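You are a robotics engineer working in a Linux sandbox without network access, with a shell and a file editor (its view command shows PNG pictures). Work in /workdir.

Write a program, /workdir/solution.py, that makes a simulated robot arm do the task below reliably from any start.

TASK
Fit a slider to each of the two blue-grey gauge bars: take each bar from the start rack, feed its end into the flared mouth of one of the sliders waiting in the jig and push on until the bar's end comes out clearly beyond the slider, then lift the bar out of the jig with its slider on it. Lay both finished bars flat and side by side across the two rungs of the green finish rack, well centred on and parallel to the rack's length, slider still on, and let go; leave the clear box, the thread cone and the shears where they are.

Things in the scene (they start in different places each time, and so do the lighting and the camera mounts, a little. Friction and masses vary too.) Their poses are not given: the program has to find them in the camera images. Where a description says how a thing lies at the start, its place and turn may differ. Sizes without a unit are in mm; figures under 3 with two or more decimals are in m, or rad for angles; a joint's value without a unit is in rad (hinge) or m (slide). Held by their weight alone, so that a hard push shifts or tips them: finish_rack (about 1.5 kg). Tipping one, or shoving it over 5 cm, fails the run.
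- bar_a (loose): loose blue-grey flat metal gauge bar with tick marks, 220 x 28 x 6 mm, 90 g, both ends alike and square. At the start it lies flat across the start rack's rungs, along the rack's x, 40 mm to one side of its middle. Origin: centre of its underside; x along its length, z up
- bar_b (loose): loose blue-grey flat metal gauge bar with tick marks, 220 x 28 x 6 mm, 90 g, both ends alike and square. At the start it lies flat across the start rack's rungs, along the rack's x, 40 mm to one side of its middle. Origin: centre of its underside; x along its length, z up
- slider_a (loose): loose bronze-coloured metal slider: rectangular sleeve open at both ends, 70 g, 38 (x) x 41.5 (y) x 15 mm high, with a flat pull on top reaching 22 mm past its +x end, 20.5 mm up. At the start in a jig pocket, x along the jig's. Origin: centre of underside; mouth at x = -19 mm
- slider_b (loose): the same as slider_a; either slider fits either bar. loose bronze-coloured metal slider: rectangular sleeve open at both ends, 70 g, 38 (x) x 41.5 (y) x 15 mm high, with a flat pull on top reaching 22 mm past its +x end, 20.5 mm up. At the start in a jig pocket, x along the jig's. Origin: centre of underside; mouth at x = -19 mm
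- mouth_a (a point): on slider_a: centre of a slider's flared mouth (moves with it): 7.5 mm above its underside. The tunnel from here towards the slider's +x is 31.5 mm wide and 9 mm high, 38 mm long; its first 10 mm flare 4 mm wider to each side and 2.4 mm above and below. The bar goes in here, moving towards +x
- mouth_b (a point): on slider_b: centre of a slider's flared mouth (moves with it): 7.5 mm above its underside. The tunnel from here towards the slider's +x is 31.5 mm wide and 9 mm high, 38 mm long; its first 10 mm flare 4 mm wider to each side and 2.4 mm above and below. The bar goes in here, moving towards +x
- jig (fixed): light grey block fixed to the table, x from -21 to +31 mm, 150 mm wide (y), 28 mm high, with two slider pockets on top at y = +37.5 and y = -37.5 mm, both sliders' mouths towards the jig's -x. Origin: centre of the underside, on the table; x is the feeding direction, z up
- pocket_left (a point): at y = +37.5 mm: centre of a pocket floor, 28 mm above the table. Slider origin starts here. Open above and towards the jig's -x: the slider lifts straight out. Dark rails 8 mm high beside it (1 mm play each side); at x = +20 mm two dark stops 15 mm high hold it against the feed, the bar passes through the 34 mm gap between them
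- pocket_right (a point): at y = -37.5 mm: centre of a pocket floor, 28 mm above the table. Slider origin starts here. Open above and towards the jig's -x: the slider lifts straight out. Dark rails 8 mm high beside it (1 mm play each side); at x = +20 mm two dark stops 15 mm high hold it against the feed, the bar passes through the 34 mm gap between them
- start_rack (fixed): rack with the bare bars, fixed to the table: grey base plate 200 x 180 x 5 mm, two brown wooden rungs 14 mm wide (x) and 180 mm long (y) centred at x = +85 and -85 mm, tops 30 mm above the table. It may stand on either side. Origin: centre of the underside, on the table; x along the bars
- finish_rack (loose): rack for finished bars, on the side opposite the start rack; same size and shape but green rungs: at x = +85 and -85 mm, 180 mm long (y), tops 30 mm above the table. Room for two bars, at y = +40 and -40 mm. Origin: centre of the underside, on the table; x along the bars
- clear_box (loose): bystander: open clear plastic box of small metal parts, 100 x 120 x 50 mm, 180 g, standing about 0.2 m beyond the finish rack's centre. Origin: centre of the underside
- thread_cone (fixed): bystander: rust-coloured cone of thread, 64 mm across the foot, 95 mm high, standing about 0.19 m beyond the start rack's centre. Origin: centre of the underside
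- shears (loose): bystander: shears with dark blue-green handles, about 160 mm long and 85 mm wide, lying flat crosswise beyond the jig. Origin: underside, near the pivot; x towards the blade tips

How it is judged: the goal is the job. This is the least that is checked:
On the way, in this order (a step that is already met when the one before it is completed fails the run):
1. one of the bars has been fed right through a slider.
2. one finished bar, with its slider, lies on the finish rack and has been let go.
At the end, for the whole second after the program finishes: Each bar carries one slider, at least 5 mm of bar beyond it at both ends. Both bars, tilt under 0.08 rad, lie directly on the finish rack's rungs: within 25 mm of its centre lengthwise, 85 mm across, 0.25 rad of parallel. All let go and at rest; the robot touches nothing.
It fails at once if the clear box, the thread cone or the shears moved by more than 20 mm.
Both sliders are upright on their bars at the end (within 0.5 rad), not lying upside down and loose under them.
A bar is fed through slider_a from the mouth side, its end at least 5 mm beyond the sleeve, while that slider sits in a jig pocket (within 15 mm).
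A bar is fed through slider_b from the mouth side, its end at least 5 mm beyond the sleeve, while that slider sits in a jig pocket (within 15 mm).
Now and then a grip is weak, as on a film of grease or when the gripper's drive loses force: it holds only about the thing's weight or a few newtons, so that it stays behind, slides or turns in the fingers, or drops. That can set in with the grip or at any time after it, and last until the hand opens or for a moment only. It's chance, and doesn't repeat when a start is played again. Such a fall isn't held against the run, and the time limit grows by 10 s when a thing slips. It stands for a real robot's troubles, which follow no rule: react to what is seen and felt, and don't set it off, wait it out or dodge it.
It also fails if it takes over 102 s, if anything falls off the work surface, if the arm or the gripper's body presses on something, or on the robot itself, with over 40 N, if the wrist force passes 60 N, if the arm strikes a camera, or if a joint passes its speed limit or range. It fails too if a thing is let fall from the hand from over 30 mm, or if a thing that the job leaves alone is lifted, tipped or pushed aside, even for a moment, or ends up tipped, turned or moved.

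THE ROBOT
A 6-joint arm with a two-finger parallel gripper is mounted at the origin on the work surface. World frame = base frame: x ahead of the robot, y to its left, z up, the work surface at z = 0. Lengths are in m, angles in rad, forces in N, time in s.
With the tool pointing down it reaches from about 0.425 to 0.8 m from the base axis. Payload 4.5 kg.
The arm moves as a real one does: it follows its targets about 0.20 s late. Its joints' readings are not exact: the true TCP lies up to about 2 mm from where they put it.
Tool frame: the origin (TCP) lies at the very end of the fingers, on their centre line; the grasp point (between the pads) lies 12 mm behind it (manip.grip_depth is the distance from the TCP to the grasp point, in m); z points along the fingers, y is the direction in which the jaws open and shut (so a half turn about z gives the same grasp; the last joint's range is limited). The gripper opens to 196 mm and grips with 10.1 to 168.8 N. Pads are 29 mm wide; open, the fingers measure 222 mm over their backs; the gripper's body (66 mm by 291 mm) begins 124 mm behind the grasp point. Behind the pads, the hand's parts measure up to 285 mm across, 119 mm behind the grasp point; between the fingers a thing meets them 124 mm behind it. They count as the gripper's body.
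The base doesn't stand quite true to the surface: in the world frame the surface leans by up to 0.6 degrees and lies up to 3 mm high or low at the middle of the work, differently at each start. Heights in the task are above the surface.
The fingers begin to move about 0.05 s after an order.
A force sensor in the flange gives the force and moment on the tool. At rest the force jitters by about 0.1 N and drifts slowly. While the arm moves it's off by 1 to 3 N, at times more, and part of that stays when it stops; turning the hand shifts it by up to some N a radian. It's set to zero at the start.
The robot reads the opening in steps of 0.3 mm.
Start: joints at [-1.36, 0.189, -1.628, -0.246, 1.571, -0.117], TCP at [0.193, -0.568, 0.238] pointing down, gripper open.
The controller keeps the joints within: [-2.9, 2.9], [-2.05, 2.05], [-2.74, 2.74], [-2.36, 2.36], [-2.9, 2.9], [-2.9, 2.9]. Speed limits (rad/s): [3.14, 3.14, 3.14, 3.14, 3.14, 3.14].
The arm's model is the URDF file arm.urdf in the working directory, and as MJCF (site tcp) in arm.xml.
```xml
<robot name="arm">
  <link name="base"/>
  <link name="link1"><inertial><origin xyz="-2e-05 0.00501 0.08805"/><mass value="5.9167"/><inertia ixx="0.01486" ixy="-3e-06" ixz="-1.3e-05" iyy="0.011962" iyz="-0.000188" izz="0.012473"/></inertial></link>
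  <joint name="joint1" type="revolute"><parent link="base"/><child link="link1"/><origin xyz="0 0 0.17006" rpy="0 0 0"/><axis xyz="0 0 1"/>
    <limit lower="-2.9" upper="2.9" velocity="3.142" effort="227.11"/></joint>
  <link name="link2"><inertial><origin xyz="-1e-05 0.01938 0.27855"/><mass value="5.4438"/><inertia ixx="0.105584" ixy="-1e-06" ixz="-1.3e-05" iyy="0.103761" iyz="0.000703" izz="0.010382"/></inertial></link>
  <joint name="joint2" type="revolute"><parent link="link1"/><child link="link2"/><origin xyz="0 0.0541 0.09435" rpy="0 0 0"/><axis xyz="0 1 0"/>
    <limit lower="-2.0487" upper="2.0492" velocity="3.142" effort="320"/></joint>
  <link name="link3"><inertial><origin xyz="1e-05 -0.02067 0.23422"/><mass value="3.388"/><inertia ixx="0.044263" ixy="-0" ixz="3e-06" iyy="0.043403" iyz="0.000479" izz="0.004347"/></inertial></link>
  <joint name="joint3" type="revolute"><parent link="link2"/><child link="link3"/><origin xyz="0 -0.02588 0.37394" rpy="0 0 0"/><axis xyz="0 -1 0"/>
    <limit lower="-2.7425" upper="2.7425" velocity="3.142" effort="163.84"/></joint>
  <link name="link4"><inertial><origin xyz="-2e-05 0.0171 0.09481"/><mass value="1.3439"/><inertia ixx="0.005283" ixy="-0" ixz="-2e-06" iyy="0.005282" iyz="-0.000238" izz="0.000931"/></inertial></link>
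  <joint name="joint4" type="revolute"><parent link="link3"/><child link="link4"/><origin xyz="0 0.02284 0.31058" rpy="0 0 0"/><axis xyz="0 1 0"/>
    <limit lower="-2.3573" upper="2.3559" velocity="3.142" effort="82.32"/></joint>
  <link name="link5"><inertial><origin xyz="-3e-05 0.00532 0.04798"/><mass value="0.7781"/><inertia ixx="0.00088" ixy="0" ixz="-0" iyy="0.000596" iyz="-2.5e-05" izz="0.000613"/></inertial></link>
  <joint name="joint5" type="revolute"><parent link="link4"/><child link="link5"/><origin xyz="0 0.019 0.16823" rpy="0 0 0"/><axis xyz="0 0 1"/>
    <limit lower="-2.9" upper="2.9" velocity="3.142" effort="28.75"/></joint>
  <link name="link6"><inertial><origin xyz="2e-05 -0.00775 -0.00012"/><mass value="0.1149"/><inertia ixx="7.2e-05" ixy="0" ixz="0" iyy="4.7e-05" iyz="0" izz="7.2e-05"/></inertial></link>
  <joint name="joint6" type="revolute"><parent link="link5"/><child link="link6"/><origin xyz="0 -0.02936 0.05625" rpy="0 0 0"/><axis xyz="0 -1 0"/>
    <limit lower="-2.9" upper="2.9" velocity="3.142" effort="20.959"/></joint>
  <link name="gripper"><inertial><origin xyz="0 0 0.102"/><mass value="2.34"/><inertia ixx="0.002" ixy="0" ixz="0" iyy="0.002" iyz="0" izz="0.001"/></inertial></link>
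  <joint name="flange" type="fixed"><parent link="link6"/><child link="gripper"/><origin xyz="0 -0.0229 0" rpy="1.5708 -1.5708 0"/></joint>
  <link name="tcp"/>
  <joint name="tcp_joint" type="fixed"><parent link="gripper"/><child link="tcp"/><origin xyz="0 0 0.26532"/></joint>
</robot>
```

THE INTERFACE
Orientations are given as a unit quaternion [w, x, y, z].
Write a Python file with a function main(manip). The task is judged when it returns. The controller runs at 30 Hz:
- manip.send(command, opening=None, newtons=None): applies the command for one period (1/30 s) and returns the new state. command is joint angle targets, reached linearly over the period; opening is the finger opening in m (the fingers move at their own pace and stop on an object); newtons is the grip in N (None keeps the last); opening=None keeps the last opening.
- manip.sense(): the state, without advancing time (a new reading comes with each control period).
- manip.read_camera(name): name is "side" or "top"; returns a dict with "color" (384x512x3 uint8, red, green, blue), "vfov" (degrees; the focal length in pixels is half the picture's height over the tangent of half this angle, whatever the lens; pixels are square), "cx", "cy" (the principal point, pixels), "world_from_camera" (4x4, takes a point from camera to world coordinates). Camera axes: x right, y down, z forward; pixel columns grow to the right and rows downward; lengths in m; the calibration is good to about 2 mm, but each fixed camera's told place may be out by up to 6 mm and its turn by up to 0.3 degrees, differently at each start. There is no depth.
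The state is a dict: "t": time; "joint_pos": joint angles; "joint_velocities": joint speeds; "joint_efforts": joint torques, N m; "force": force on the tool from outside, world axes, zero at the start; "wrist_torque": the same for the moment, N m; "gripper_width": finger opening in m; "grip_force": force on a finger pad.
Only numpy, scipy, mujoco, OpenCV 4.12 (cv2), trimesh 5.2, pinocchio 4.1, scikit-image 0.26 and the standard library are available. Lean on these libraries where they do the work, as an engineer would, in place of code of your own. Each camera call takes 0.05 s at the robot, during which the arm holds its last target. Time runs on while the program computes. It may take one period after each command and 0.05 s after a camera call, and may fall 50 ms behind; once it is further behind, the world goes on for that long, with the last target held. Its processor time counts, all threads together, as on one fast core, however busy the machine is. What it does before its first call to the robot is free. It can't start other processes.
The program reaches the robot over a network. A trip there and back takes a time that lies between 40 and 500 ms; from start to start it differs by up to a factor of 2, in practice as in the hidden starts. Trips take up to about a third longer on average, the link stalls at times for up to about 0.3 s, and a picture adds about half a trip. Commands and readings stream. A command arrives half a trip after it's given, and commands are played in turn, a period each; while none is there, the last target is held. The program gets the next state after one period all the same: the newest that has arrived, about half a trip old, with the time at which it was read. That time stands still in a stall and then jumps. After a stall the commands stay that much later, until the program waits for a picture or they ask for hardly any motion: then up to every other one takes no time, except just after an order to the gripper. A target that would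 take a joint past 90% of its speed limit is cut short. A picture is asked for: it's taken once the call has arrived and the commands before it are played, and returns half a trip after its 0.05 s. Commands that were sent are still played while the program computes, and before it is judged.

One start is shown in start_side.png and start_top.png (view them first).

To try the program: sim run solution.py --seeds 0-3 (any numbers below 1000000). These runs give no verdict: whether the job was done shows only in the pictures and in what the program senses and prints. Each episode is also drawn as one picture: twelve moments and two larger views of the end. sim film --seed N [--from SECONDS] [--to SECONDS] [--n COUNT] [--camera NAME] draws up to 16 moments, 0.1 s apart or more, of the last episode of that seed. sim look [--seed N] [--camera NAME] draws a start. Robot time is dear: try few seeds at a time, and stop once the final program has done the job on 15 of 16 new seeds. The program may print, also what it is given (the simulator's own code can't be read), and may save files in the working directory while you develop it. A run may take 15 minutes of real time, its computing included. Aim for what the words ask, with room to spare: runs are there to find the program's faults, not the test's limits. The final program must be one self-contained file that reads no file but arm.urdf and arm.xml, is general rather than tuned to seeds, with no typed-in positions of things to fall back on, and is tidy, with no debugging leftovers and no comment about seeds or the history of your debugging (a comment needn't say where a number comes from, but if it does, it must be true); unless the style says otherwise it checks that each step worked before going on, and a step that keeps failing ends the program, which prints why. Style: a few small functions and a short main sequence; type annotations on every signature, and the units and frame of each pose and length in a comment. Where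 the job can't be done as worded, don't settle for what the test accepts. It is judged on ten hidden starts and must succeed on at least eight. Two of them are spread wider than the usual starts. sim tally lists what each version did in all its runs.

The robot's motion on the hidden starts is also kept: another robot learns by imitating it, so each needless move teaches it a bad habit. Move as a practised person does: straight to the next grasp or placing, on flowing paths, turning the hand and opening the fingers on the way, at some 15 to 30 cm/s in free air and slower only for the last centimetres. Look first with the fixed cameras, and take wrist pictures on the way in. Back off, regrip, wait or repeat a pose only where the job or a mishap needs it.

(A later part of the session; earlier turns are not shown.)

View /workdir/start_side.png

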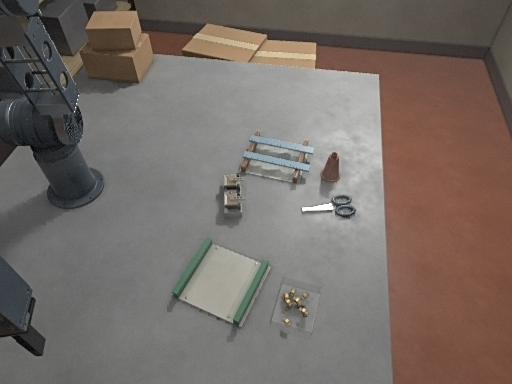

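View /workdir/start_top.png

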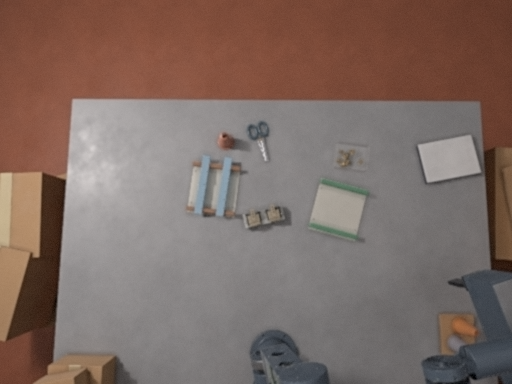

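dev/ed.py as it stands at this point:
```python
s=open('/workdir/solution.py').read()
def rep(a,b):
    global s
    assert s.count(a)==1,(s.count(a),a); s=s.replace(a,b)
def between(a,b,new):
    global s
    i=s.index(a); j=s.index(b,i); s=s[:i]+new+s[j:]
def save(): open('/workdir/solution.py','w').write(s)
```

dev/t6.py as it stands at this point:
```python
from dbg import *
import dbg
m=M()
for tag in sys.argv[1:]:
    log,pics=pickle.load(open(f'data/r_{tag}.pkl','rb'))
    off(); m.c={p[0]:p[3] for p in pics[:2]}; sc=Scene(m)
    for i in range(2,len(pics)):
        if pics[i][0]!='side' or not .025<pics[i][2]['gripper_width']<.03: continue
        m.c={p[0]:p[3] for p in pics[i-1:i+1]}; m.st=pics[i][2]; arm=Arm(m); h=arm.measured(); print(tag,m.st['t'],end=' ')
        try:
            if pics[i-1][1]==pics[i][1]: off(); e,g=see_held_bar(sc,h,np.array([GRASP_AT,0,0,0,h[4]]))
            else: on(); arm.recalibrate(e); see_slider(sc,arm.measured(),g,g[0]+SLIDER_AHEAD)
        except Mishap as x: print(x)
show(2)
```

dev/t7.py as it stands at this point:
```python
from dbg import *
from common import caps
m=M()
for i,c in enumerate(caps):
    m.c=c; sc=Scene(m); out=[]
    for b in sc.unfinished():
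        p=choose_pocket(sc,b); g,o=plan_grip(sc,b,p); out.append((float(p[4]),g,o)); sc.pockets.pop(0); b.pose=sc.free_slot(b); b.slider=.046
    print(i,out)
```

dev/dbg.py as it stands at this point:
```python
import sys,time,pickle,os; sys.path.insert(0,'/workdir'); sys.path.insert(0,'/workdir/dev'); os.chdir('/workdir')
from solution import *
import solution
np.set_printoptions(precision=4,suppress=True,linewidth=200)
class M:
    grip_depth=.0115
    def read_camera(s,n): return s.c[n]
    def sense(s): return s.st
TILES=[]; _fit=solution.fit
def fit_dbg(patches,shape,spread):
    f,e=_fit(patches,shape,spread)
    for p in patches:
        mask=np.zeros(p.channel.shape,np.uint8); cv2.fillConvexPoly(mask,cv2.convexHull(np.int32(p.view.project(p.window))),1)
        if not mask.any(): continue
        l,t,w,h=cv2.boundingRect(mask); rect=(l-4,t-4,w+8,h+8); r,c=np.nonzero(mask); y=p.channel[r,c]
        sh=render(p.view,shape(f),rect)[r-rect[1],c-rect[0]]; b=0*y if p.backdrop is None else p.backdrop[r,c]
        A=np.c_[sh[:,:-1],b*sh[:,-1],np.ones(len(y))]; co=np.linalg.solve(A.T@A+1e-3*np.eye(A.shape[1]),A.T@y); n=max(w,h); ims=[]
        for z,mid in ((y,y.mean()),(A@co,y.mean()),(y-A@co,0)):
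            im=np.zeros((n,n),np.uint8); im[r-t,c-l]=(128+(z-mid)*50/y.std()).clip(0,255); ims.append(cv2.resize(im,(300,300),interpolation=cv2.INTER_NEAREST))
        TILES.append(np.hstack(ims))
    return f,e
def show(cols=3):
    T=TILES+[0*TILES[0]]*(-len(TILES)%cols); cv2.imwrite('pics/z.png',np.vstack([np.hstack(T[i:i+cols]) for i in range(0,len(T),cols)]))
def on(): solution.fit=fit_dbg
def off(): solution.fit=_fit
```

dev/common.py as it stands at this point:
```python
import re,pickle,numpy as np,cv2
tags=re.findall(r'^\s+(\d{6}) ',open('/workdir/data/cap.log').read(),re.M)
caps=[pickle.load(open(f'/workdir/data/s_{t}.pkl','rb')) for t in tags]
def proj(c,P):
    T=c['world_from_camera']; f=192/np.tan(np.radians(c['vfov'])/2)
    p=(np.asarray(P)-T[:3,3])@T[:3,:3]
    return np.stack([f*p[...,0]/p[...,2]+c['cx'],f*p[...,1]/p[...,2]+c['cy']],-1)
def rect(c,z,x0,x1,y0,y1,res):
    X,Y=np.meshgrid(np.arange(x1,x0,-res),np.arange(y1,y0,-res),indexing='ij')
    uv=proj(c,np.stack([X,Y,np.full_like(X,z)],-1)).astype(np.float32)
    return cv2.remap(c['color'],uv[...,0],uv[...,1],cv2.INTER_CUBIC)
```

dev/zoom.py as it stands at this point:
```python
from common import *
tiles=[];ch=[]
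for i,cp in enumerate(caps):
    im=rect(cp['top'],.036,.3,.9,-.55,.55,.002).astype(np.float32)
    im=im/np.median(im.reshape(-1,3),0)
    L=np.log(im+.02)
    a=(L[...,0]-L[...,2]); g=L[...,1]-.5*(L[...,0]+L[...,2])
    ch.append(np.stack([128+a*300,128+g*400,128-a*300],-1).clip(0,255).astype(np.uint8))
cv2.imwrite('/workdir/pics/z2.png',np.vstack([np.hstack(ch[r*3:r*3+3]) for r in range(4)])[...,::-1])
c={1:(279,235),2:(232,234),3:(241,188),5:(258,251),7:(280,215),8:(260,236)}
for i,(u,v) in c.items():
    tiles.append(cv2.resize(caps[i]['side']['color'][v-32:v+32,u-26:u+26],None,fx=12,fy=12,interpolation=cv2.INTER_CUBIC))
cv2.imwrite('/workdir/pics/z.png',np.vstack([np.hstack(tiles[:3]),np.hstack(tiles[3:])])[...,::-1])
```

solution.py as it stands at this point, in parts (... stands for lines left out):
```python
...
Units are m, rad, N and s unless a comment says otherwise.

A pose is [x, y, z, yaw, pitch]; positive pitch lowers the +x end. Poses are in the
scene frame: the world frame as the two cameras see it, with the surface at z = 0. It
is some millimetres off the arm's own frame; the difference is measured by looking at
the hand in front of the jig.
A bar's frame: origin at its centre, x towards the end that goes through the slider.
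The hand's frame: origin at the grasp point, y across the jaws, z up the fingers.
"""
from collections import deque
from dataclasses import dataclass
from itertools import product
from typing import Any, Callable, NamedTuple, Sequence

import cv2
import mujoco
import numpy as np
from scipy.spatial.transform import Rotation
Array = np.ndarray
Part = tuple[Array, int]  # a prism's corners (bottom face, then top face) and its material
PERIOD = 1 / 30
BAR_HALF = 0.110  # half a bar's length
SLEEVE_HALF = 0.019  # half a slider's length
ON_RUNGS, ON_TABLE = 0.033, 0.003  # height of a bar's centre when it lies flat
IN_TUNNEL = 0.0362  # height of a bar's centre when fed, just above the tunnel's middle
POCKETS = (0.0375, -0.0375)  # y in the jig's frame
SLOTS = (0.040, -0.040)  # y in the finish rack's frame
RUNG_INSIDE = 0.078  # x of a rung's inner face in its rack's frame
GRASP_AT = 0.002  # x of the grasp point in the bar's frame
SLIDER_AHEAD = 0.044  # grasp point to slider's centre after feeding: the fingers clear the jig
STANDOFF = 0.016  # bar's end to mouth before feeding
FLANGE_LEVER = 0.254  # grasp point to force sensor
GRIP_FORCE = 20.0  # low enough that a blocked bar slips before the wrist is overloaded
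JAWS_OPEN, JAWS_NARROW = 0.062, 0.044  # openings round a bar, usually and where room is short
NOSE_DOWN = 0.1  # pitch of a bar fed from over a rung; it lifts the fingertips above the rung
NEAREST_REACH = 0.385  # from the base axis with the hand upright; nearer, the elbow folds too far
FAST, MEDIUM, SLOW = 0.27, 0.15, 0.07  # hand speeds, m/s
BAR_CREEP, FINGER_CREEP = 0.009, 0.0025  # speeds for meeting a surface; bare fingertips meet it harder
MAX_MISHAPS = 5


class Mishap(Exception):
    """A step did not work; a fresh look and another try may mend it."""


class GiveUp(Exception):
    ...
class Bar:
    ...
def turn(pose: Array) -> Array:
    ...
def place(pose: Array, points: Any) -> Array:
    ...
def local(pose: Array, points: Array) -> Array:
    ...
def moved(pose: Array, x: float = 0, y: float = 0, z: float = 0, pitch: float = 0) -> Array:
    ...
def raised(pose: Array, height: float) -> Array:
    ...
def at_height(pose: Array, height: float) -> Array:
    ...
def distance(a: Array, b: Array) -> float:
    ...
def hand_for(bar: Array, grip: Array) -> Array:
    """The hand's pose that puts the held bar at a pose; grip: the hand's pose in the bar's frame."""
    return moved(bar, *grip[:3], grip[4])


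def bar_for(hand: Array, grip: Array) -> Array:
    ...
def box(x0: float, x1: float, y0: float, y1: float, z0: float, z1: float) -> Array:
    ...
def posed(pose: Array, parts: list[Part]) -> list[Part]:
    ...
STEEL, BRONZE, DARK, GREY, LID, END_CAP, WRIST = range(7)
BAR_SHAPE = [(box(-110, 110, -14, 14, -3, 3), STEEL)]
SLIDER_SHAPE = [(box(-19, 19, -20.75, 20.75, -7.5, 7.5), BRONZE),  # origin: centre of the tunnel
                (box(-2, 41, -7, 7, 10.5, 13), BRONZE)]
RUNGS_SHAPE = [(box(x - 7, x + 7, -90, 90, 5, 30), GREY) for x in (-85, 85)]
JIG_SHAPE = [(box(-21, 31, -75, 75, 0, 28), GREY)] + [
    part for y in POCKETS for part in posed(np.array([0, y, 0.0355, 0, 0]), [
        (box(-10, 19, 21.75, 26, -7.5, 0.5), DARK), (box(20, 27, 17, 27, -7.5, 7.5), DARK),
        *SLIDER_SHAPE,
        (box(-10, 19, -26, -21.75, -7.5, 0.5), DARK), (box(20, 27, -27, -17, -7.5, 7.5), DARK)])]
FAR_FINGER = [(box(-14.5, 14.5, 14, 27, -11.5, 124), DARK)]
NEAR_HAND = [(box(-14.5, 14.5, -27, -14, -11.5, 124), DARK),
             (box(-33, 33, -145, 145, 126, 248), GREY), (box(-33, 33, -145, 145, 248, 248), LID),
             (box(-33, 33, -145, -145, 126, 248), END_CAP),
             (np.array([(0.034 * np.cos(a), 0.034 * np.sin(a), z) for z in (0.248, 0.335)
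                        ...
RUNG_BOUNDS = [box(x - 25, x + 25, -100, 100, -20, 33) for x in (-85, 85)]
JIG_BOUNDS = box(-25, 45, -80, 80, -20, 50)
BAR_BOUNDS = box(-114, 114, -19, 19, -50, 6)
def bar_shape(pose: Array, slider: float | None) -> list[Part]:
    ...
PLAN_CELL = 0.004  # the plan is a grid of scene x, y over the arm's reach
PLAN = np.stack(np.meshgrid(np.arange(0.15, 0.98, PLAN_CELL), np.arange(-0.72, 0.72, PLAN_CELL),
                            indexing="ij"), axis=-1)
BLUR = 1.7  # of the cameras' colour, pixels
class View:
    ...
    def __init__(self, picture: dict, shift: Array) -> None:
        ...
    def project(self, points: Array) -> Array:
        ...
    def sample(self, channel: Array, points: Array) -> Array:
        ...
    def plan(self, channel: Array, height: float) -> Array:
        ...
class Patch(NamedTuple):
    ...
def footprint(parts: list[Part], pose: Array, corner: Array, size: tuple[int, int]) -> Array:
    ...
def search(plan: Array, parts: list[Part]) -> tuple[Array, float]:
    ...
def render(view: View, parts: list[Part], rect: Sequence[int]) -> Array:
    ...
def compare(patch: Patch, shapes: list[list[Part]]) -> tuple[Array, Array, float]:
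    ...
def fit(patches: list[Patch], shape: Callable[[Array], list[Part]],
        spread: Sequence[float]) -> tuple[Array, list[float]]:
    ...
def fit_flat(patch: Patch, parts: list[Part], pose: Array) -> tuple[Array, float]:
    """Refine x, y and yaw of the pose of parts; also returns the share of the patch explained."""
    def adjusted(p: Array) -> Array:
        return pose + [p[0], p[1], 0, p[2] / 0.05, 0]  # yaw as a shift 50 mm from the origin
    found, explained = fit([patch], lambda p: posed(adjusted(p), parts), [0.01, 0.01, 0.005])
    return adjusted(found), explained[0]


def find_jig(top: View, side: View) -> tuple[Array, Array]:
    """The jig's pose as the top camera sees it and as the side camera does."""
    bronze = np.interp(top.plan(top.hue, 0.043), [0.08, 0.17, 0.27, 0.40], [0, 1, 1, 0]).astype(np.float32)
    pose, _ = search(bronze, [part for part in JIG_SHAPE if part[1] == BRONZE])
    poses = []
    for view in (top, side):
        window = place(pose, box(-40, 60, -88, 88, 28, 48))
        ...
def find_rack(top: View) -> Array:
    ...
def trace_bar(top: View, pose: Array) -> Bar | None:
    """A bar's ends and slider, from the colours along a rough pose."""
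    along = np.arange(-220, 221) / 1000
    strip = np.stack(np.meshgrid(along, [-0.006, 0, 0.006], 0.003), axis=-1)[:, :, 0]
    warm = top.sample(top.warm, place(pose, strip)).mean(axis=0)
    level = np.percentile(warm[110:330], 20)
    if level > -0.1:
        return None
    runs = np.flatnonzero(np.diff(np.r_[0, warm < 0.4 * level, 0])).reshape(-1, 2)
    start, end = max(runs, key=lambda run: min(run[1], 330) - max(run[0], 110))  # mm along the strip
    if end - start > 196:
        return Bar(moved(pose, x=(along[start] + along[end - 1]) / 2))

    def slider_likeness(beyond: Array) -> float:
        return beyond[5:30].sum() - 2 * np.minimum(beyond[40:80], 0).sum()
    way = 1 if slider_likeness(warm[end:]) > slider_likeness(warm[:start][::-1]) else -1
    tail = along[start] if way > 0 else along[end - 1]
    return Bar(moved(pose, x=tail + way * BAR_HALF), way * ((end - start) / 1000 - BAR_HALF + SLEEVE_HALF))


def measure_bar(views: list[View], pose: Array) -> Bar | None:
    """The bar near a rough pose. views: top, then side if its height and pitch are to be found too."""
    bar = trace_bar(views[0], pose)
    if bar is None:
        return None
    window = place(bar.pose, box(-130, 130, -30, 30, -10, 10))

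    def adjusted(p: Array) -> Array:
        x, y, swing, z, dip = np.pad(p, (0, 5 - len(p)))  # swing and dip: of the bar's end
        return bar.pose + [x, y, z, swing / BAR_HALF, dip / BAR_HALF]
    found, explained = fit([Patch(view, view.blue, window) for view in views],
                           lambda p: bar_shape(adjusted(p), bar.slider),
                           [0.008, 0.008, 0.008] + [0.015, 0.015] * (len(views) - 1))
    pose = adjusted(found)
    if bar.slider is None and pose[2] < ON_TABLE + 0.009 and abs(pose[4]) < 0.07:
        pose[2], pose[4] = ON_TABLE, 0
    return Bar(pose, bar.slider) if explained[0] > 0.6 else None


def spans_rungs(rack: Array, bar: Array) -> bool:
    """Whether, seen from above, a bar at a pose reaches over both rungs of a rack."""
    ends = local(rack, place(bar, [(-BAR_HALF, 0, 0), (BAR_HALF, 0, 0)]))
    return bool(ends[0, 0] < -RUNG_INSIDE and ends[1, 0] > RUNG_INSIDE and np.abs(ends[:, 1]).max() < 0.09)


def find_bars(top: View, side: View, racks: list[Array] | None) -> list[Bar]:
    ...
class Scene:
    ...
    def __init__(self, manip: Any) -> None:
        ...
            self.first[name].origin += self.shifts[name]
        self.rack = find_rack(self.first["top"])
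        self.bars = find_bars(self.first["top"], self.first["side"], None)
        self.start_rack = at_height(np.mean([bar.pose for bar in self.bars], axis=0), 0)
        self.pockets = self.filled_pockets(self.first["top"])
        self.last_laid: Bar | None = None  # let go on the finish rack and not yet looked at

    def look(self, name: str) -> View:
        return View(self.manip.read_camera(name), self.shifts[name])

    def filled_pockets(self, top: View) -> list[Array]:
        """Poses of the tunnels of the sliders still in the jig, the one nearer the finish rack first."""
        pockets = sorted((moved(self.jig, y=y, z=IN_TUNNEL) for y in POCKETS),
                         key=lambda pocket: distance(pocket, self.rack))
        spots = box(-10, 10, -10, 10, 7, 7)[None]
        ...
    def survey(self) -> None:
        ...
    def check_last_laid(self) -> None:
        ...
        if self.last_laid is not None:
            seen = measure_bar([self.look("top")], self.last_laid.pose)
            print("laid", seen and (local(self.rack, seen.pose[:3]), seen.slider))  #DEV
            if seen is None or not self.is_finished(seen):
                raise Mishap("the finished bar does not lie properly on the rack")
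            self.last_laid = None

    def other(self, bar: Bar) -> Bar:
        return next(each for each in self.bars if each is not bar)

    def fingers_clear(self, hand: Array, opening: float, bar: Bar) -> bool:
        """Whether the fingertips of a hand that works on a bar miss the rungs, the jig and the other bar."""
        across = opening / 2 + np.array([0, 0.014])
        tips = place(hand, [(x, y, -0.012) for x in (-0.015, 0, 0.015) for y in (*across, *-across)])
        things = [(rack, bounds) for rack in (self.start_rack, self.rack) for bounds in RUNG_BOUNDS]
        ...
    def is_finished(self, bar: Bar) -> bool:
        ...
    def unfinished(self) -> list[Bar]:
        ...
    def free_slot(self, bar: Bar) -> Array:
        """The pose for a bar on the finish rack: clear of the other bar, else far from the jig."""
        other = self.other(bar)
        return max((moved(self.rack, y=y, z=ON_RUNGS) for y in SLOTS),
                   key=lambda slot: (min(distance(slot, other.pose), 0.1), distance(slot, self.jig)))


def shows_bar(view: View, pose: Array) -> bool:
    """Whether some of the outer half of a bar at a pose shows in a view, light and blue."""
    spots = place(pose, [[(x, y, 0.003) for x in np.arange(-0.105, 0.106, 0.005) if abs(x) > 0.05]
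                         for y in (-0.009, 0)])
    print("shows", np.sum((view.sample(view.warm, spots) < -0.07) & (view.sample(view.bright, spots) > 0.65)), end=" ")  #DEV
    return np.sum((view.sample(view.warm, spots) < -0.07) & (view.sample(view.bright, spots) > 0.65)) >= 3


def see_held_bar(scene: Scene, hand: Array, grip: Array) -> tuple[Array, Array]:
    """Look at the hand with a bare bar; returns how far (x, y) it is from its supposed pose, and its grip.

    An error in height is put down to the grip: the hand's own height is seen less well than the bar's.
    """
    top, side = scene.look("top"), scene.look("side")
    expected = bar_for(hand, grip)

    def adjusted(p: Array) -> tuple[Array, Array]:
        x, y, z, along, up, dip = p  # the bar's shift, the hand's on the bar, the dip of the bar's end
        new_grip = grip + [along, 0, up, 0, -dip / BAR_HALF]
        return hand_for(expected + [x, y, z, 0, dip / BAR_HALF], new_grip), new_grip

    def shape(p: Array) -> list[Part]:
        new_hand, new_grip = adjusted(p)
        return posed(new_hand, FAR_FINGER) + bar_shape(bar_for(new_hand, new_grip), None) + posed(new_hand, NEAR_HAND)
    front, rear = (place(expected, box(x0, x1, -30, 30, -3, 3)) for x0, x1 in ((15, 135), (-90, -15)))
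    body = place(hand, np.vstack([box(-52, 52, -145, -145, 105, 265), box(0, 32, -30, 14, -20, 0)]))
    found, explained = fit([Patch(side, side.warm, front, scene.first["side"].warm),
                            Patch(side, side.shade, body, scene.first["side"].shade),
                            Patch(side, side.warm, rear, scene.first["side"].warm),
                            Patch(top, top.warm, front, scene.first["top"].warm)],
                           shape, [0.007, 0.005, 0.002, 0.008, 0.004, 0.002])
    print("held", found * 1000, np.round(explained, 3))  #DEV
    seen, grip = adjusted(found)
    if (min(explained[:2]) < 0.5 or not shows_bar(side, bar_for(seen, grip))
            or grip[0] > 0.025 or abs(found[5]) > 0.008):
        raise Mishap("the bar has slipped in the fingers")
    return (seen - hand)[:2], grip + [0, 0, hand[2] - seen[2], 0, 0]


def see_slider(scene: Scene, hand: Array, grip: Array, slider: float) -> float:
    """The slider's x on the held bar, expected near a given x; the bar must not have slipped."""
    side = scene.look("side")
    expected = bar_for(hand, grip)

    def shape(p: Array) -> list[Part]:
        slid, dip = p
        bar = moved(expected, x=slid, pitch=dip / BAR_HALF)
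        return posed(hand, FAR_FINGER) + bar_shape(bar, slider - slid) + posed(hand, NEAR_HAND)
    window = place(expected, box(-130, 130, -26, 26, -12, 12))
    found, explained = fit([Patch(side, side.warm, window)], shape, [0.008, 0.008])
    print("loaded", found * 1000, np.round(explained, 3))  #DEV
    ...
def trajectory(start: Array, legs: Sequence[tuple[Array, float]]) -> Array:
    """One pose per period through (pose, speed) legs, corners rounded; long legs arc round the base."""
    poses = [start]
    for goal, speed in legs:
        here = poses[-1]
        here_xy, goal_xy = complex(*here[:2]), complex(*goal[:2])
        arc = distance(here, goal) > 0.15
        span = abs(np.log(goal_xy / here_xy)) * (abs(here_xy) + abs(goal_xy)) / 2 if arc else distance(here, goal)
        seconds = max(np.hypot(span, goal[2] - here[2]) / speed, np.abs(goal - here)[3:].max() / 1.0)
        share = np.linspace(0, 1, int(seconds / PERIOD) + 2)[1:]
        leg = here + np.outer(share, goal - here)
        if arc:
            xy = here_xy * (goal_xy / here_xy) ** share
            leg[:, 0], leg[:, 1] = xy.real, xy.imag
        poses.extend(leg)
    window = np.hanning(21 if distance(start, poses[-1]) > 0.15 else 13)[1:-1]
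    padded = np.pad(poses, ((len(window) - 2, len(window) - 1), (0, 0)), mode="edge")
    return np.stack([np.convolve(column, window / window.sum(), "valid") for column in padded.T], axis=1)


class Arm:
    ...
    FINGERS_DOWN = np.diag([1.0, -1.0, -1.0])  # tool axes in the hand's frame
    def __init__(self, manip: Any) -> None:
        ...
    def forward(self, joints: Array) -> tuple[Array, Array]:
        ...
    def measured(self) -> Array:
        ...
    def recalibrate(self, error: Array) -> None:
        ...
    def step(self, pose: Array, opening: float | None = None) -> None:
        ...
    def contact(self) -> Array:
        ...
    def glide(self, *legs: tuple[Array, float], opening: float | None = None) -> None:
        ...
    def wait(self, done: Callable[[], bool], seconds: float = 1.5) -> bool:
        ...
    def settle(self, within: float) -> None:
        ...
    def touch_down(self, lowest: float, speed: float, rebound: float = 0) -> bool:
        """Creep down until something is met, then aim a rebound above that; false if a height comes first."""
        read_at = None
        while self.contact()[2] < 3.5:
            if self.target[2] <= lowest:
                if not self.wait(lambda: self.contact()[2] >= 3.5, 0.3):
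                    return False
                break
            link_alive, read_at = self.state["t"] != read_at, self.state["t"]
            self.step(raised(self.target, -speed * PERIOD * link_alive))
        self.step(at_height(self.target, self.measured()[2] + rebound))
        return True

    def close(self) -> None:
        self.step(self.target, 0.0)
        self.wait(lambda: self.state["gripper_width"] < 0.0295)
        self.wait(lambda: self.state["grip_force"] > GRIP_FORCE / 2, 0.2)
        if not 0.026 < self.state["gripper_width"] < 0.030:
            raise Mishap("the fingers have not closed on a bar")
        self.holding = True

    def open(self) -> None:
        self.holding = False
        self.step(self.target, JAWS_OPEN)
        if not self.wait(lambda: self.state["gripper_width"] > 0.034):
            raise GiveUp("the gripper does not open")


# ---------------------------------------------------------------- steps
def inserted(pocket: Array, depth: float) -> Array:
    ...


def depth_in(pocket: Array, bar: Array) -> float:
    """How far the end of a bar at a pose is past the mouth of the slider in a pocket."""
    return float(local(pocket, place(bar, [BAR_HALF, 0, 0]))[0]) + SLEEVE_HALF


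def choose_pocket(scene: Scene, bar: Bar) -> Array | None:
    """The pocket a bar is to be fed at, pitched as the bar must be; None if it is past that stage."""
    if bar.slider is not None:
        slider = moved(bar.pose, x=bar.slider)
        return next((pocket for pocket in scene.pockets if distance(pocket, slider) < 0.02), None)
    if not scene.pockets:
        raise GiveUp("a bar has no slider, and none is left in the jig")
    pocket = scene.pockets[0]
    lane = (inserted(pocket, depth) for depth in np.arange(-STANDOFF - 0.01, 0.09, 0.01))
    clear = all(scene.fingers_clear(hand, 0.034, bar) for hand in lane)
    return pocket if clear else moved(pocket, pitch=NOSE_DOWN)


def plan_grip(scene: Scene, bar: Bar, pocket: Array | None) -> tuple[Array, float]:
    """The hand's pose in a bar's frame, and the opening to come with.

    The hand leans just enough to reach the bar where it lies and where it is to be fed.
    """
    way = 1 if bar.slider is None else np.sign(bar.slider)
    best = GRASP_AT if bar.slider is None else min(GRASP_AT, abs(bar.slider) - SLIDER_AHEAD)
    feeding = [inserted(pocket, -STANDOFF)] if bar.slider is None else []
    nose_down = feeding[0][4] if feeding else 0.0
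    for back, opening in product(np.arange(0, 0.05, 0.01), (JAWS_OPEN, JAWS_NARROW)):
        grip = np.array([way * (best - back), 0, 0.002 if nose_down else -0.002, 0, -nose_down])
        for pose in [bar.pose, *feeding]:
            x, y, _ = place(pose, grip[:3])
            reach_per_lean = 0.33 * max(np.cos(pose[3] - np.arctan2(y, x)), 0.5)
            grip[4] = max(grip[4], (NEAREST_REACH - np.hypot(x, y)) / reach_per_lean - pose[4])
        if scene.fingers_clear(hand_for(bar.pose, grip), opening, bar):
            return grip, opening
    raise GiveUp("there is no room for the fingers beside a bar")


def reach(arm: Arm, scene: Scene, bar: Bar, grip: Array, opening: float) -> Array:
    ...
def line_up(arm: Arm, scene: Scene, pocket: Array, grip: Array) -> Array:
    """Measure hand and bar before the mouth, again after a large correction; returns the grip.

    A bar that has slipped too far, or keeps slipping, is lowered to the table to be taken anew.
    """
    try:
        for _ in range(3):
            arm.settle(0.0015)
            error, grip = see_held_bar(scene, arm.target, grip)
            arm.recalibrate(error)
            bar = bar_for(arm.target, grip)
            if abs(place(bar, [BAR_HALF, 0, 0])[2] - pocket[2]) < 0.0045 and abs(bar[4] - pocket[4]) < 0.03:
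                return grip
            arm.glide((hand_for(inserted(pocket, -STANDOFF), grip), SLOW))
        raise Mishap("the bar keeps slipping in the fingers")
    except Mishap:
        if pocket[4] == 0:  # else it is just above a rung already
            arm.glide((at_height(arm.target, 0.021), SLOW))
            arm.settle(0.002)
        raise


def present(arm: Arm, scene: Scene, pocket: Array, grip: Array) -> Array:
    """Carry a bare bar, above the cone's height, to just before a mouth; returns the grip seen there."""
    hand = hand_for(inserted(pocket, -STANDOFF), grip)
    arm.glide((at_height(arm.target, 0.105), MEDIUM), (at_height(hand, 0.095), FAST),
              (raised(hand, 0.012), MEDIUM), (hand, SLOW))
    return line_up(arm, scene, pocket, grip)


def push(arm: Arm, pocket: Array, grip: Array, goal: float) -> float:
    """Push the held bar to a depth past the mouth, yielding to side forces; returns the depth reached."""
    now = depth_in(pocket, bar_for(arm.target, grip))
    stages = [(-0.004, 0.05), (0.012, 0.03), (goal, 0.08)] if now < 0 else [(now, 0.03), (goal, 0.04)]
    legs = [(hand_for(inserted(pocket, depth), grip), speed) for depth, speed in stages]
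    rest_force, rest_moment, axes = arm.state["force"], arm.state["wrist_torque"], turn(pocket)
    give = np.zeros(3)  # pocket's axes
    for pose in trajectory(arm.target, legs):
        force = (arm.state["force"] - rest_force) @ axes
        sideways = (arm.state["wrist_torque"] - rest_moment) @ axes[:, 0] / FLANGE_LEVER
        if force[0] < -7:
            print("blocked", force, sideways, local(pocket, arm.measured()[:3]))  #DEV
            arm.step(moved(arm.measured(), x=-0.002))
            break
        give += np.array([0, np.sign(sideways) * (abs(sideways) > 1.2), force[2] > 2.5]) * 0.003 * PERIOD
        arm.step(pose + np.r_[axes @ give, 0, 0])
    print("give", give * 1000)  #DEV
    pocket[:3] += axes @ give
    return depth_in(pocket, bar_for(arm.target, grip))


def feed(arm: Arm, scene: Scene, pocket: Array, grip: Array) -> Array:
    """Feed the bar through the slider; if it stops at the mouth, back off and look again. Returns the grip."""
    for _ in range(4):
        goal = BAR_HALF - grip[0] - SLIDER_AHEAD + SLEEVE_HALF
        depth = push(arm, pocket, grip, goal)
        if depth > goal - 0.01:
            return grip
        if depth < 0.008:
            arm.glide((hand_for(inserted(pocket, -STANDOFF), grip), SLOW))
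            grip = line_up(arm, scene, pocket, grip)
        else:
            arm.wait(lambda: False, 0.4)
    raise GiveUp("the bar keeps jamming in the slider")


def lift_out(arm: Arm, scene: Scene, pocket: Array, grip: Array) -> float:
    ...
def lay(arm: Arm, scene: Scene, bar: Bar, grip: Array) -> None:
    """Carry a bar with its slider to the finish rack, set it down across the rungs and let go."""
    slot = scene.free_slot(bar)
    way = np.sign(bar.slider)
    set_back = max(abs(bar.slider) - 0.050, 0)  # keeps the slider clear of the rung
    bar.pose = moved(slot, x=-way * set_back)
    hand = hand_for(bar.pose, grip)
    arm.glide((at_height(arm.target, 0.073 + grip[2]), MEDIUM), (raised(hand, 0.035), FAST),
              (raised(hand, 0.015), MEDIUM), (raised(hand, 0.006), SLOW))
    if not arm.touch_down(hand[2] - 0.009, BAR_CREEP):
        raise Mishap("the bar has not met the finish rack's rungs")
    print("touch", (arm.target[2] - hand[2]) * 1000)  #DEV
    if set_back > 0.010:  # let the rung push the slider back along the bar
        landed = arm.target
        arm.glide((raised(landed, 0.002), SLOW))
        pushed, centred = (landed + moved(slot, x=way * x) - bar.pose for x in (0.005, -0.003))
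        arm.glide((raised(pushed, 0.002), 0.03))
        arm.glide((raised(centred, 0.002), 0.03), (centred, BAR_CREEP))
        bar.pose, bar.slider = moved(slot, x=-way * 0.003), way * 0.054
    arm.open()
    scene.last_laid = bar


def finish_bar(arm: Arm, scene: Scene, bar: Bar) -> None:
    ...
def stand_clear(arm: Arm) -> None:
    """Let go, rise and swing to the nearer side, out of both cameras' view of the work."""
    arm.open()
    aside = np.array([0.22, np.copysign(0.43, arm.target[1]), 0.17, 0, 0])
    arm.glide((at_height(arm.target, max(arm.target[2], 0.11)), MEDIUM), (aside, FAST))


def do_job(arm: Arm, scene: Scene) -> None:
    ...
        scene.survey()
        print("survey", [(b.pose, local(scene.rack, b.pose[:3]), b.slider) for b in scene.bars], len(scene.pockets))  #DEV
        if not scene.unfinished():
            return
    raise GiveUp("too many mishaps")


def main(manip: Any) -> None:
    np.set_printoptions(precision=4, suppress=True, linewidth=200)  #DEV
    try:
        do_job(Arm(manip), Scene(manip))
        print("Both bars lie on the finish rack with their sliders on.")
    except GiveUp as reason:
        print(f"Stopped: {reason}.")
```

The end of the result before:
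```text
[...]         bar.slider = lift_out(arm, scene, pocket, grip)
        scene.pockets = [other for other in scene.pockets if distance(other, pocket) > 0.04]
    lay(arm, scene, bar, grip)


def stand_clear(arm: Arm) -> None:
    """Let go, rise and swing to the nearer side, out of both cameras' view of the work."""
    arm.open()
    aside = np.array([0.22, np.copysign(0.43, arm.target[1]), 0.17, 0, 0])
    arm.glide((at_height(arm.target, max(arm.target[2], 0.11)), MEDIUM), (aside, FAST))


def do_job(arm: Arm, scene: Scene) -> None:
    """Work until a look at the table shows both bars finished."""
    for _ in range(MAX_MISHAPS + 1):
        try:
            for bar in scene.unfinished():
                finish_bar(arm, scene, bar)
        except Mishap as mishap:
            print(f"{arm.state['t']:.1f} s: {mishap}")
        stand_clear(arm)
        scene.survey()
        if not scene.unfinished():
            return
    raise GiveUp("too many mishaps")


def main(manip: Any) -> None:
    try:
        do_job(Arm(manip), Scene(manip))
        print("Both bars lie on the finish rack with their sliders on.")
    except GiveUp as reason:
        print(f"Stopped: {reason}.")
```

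```bash
cd /workdir/dev; python - <<'E'
from ed import *
import ed,re
between("def shows_bar(","def see_held_bar(",'''def shows_bar(view: View, pose: Array) -> bool:
    """Whether some of the outer half of a bar at a pose shows in a view, light and blue."""
    along = [x for x in np.arange(-0.105, 0.106, 0.005) if abs(x) > 0.05]
    spots = place(pose, [[(x, y, 0.003) for x in along] for y in (-0.009, 0)])
    print("shows", np.sum((view.sample(view.warm, spots) < -0.07) & (view.sample(view.bright, spots) > 0.55)), end=" ")  #DEV
    return np.sum((view.sample(view.warm, spots) < -0.07) & (view.sample(view.bright, spots) > 0.55)) >= 2


def hand_shape(hand: Array, held: list[Part]) -> list[Part]:
    """The hand at a pose with parts (scene frame) between its fingers."""
    return posed(hand, FAR_FINGER) + held + posed(hand, NEAR_HAND)


''')
rep("return posed(new_hand, FAR_FINGER) + bar_shape(bar_for(new_hand, new_grip), None) + posed(new_hand, NEAR_HAND)","return hand_shape(new_hand, bar_shape(bar_for(new_hand, new_grip), None))")
between("    def shape(p: Array) -> list[Part]:\n        slid, dip = p","# ------",'''    def adjusted(p: Array) -> Array:
        return moved(expected, x=p[0], pitch=p[1] / BAR_HALF)
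    window = place(expected, box(-130, 130, -26, 26, -12, 12))
    found, explained = fit([Patch(side, side.warm, window)],
                           lambda p: hand_shape(hand, bar_shape(adjusted(p), slider - p[0])), [0.008, 0.008])
    print("loaded", found * 1000, np.round(explained, 3))  #DEV
    slid, dip = found  # of the bar along itself, and of its end
    if explained[0] < 0.6 or not shows_bar(side, adjusted(found)) or abs(slid) > 0.012 or abs(dip) > 0.008:
        raise Mishap("the bar has not come up level with its slider on")
    return slider - slid


''')
rep("        if pocket[4] == 0:  # else it is just above a rung already","        if arm.holding and pocket[4] == 0:  # a nose-down bar is just above a rung already")
rep("            arm.wait(lambda: False, 0.4)","            arm.settle(0.001)")
rep("arm.glide((at_height(arm.target, 0.105), MEDIUM), (at_height(hand, 0.095), FAST),","arm.glide((lift_off(arm.target, hand, 0.105), MEDIUM), (at_height(hand, 0.095), FAST),")
rep("(at_height(arm.target, 0.073 + grip[2]), MEDIUM)","(lift_off(arm.target, hand, hand[2] + 0.04), MEDIUM)")
rep("def choose_pocket(",'''def lift_off(hand: Array, goal: Array, height: float) -> Array:
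    """The pose at a height straight above the hand, already pitched like its goal."""
    return np.r_[hand[:2], height, hand[3], goal[4]]


def choose_pocket(''')
rep('''    lane = (inserted(pocket, depth) for depth in np.arange(-STANDOFF - 0.01, 0.09, 0.01))
    clear = all(scene.fingers_clear(hand, 0.034, bar) for hand in lane)
''','''    lane = (moved(inserted(pocket, depth), x=GRASP_AT) for depth in np.arange(-STANDOFF - 0.01, 0.08, 0.01))
    clear = all(scene.fingers_clear(hand, 0.034, bar) for hand in lane)
''')
rep("np.arange(-STANDOFF - 0.01, 0.08, 0.01)","np.linspace(-0.028, 0.08, 12)")
rep('''    def look(self, name: str) -> View:
''','''    def look(self, name: str) -> View:
        """Take a picture with the "top" or the "side" camera."""
''')
rep('''    def other(self, bar: Bar) -> Bar:
''','''    def other(self, bar: Bar) -> Bar:
        """The bar that is not this one."""
''')
rep('''    def close(self) -> None:
''','''    def close(self) -> None:
        """Grip, and check that the opening left is a bar's width."""
''')
rep('''    def open(self) -> None:
''','''    def open(self) -> None:
        """Let go, and wait until the fingers are off the bar."""
''')
rep('''def main(manip: Any) -> None:
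''','''def main(manip: Any) -> None:
    """Do the job, or print why it had to stop."""
''')
rep("np.abs(goal - here)[3:].max() / 1.0)","np.abs(goal - here)[3:].max() / TURN_RATE)")
rep("MAX_MISHAPS = 5","TURN_RATE = 1.0  # of the hand, rad/s\nMAX_MISHAPS = 5")
rep("GRIP_FORCE = 20.0  # low","TOUCH_FORCE, BLOCK_FORCE = 3.5, 7.0  # N at the wrist: something is met; the feed is blocked\nGRIP_FORCE = 20.0  # N, low")
ed.s=ed.s.replace("[2] < 3.5","[2] < TOUCH_FORCE").replace("[2] >= 3.5","[2] >= TOUCH_FORCE").replace("force[0] < -7:","force[0] < -BLOCK_FORCE:")
ed.s=re.sub(r"\b(self|scene)\.rack\b",r"\1.finish_rack",ed.s)
rep('''The hand's frame: origin at the grasp point, y across the jaws, z up the fingers.
''','''The hand's frame: origin at the grasp point, y across the jaws, z up the fingers.
A grip is the hand's pose in the frame of the bar it holds. A pocket is the pose of the centre
of a slider's tunnel in the jig, x in the feeding direction. Heights are above the surface.
''')
rep("; grip: the hand's pose in the bar's frame.",".")
rep('"""The hand\'s pose in a bar\'s frame, and the opening to come with.','"""The grip for a bar, and the opening to come with.')
rep('''        give += np.array([0, np.sign(sideways) * (abs(sideways) > 1.2), force[2] > 2.5]) * 0.003 * PERIOD
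''','''        pressed = np.array([0, np.sign(sideways) * (abs(sideways) > 1.2), force[2] > 2.5])  # beyond the noise, N
        give += pressed * 0.003 * PERIOD
''')
rep("    stages = [","    # (depth, speed): slowly through the flare; a bar that is in already is first brought into line\n    stages = [")
rep("    for back, opening in product(","    deep = -0.002 if nose_down else 0.002  # a shallow grip keeps the fingertips above a rung\n    for back, opening in product(")
rep("0.002 if nose_down else -0.002, 0, -nose_down","-deep, 0, -nose_down")
rep('''        grip = np.array([way''','''        grip = np.array([way''')
rep("max(np.cos(pose[3] - np.arctan2(y, x)), 0.5)","max(np.cos(pose[3] - np.arctan2(y, x)), 0.5)  # m/rad")
rep("0.17, 0, 0])\n","0.17, 0, 0])  # hand, scene frame\n")
rep('''    return Bar(moved(pose, x=tail + way * BAR_HALF), way * ((end - start) / 1000 - BAR_HALF + SLEEVE_HALF))''','''    slider = way * ((end - start) / 1000 - BAR_HALF + SLEEVE_HALF)
    return Bar(moved(pose, x=tail + way * BAR_HALF), slider)''')
rep('''    def slider_likeness(beyond: Array) -> float:
''','''    def slider_likeness(beyond: Array) -> float:
        """Bronze just past an end of the longest blue run, and blue again after that."""
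''')
save()
E
cd ..; sed -i 's/sc\.rack/sc.finish_rack/g' dev/t8.py; awk 'length>120 && !/#DEV/{print FILENAME": "FNR": "length}' solution.py
T="$(ls data/r_*.pkl | cut -c8-13)"; python dev/t6.py $T | grep -o "shows [0-9]*" | sort | uniq -c | sort -k3 -n | head -3; python dev/t7.py | tail -2
for s in $(seq 100 179); do f=$(sim look --seed $s --camera side | awk '{print $2}'); mv $f data/look/side_$s.png; done
cat > dev/t10.py <<'E'
from dbg import *
from common import caps
from scipy.spatial.transform import Rotation
def mean(n):
    T=np.eye(4); T[:3,:3]=Rotation.from_matrix([c[n]['world_from_camera'][:3,:3] for c in caps]).mean().as_matrix(); T[:3,3]=np.mean([c[n]['world_from_camera'][:3,3] for c in caps],0); return T
rows=[]
for s in range(100,180):
    V=[View(dict(caps[0][n],color=cv2.imread(f'data/look/{n}_{s}.png')[...,::-1].copy(),world_from_camera=mean(n)),np.zeros(3)) for n in ('top','side')]
    j,_=find_jig(V[0],V[0]); v=V[1]
    b=np.interp(v.plan(v.hue,.043),[.03,.1,.27,.4],[0,1,1,0]).astype(np.float32); b[np.linalg.norm(PLAN-j[:2],axis=-1)>.15]=0
    p,_=search(b,[q for q in JIG_SHAPE if q[1]==BRONZE]); w=place(p,box(-40,60,-88,88,28,48))
    p,e=fit_flat(Patch(v,v.warm,w),JIG_SHAPE,p); u=v.project(p[:3]+[-.04,0,.03])
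    rows.append((e,s,v.sample(v.bright,place(p,box(-70,-40,-40,40,35,35))[None]).max(),cv2.resize(cv2.getRectSubPix(cv2.imread(f'data/look/side_{s}.png'),(90,90),tuple(map(float,u))),None,fx=4,fy=4,interpolation=cv2.INTER_CUBIC)))
a=sorted(rows,key=lambda r:r[0])[:5]; b=sorted(rows,key=lambda r:-r[2])[:5]
print([(r[1],round(float(r[0]),2),round(float(r[2]),2)) for r in a+b]); cv2.imwrite('pics/z.png',np.vstack([np.hstack([r[3] for r in x]) for x in (a,b)]))
E
python dev/t10.py
```

View /workdir/pics/z.png

```text
      1 shows 7
      2 shows 8
      5 shows 9
10 [(0.0, array([ 0.002,  0.   , -0.002,  0.   , -0.   ]), 0.062), (0.0, array([ 0.002,  0.   , -0.002,  0.   , -0.   ]), 0.062)]
11 [(0.1, array([ 0.002,  0.   ,  0.002,  0.   , -0.1  ]), 0.062), (0.0, array([ 0.002 ,  0.    , -0.002 ,  0.    ,  0.0378]), 0.062)]
[(164, 0.8, 1.06), (116, 0.84, 1.04), (134, 0.88, 1.11), (117, 0.91, 1.25), (142, 0.92, 1.06), (121, 0.97, 1.52), (105, 0.95, 1.45), (152, 0.97, 1.39), (141, 0.95, 1.36), (165, 0.93, 1.34)]
```

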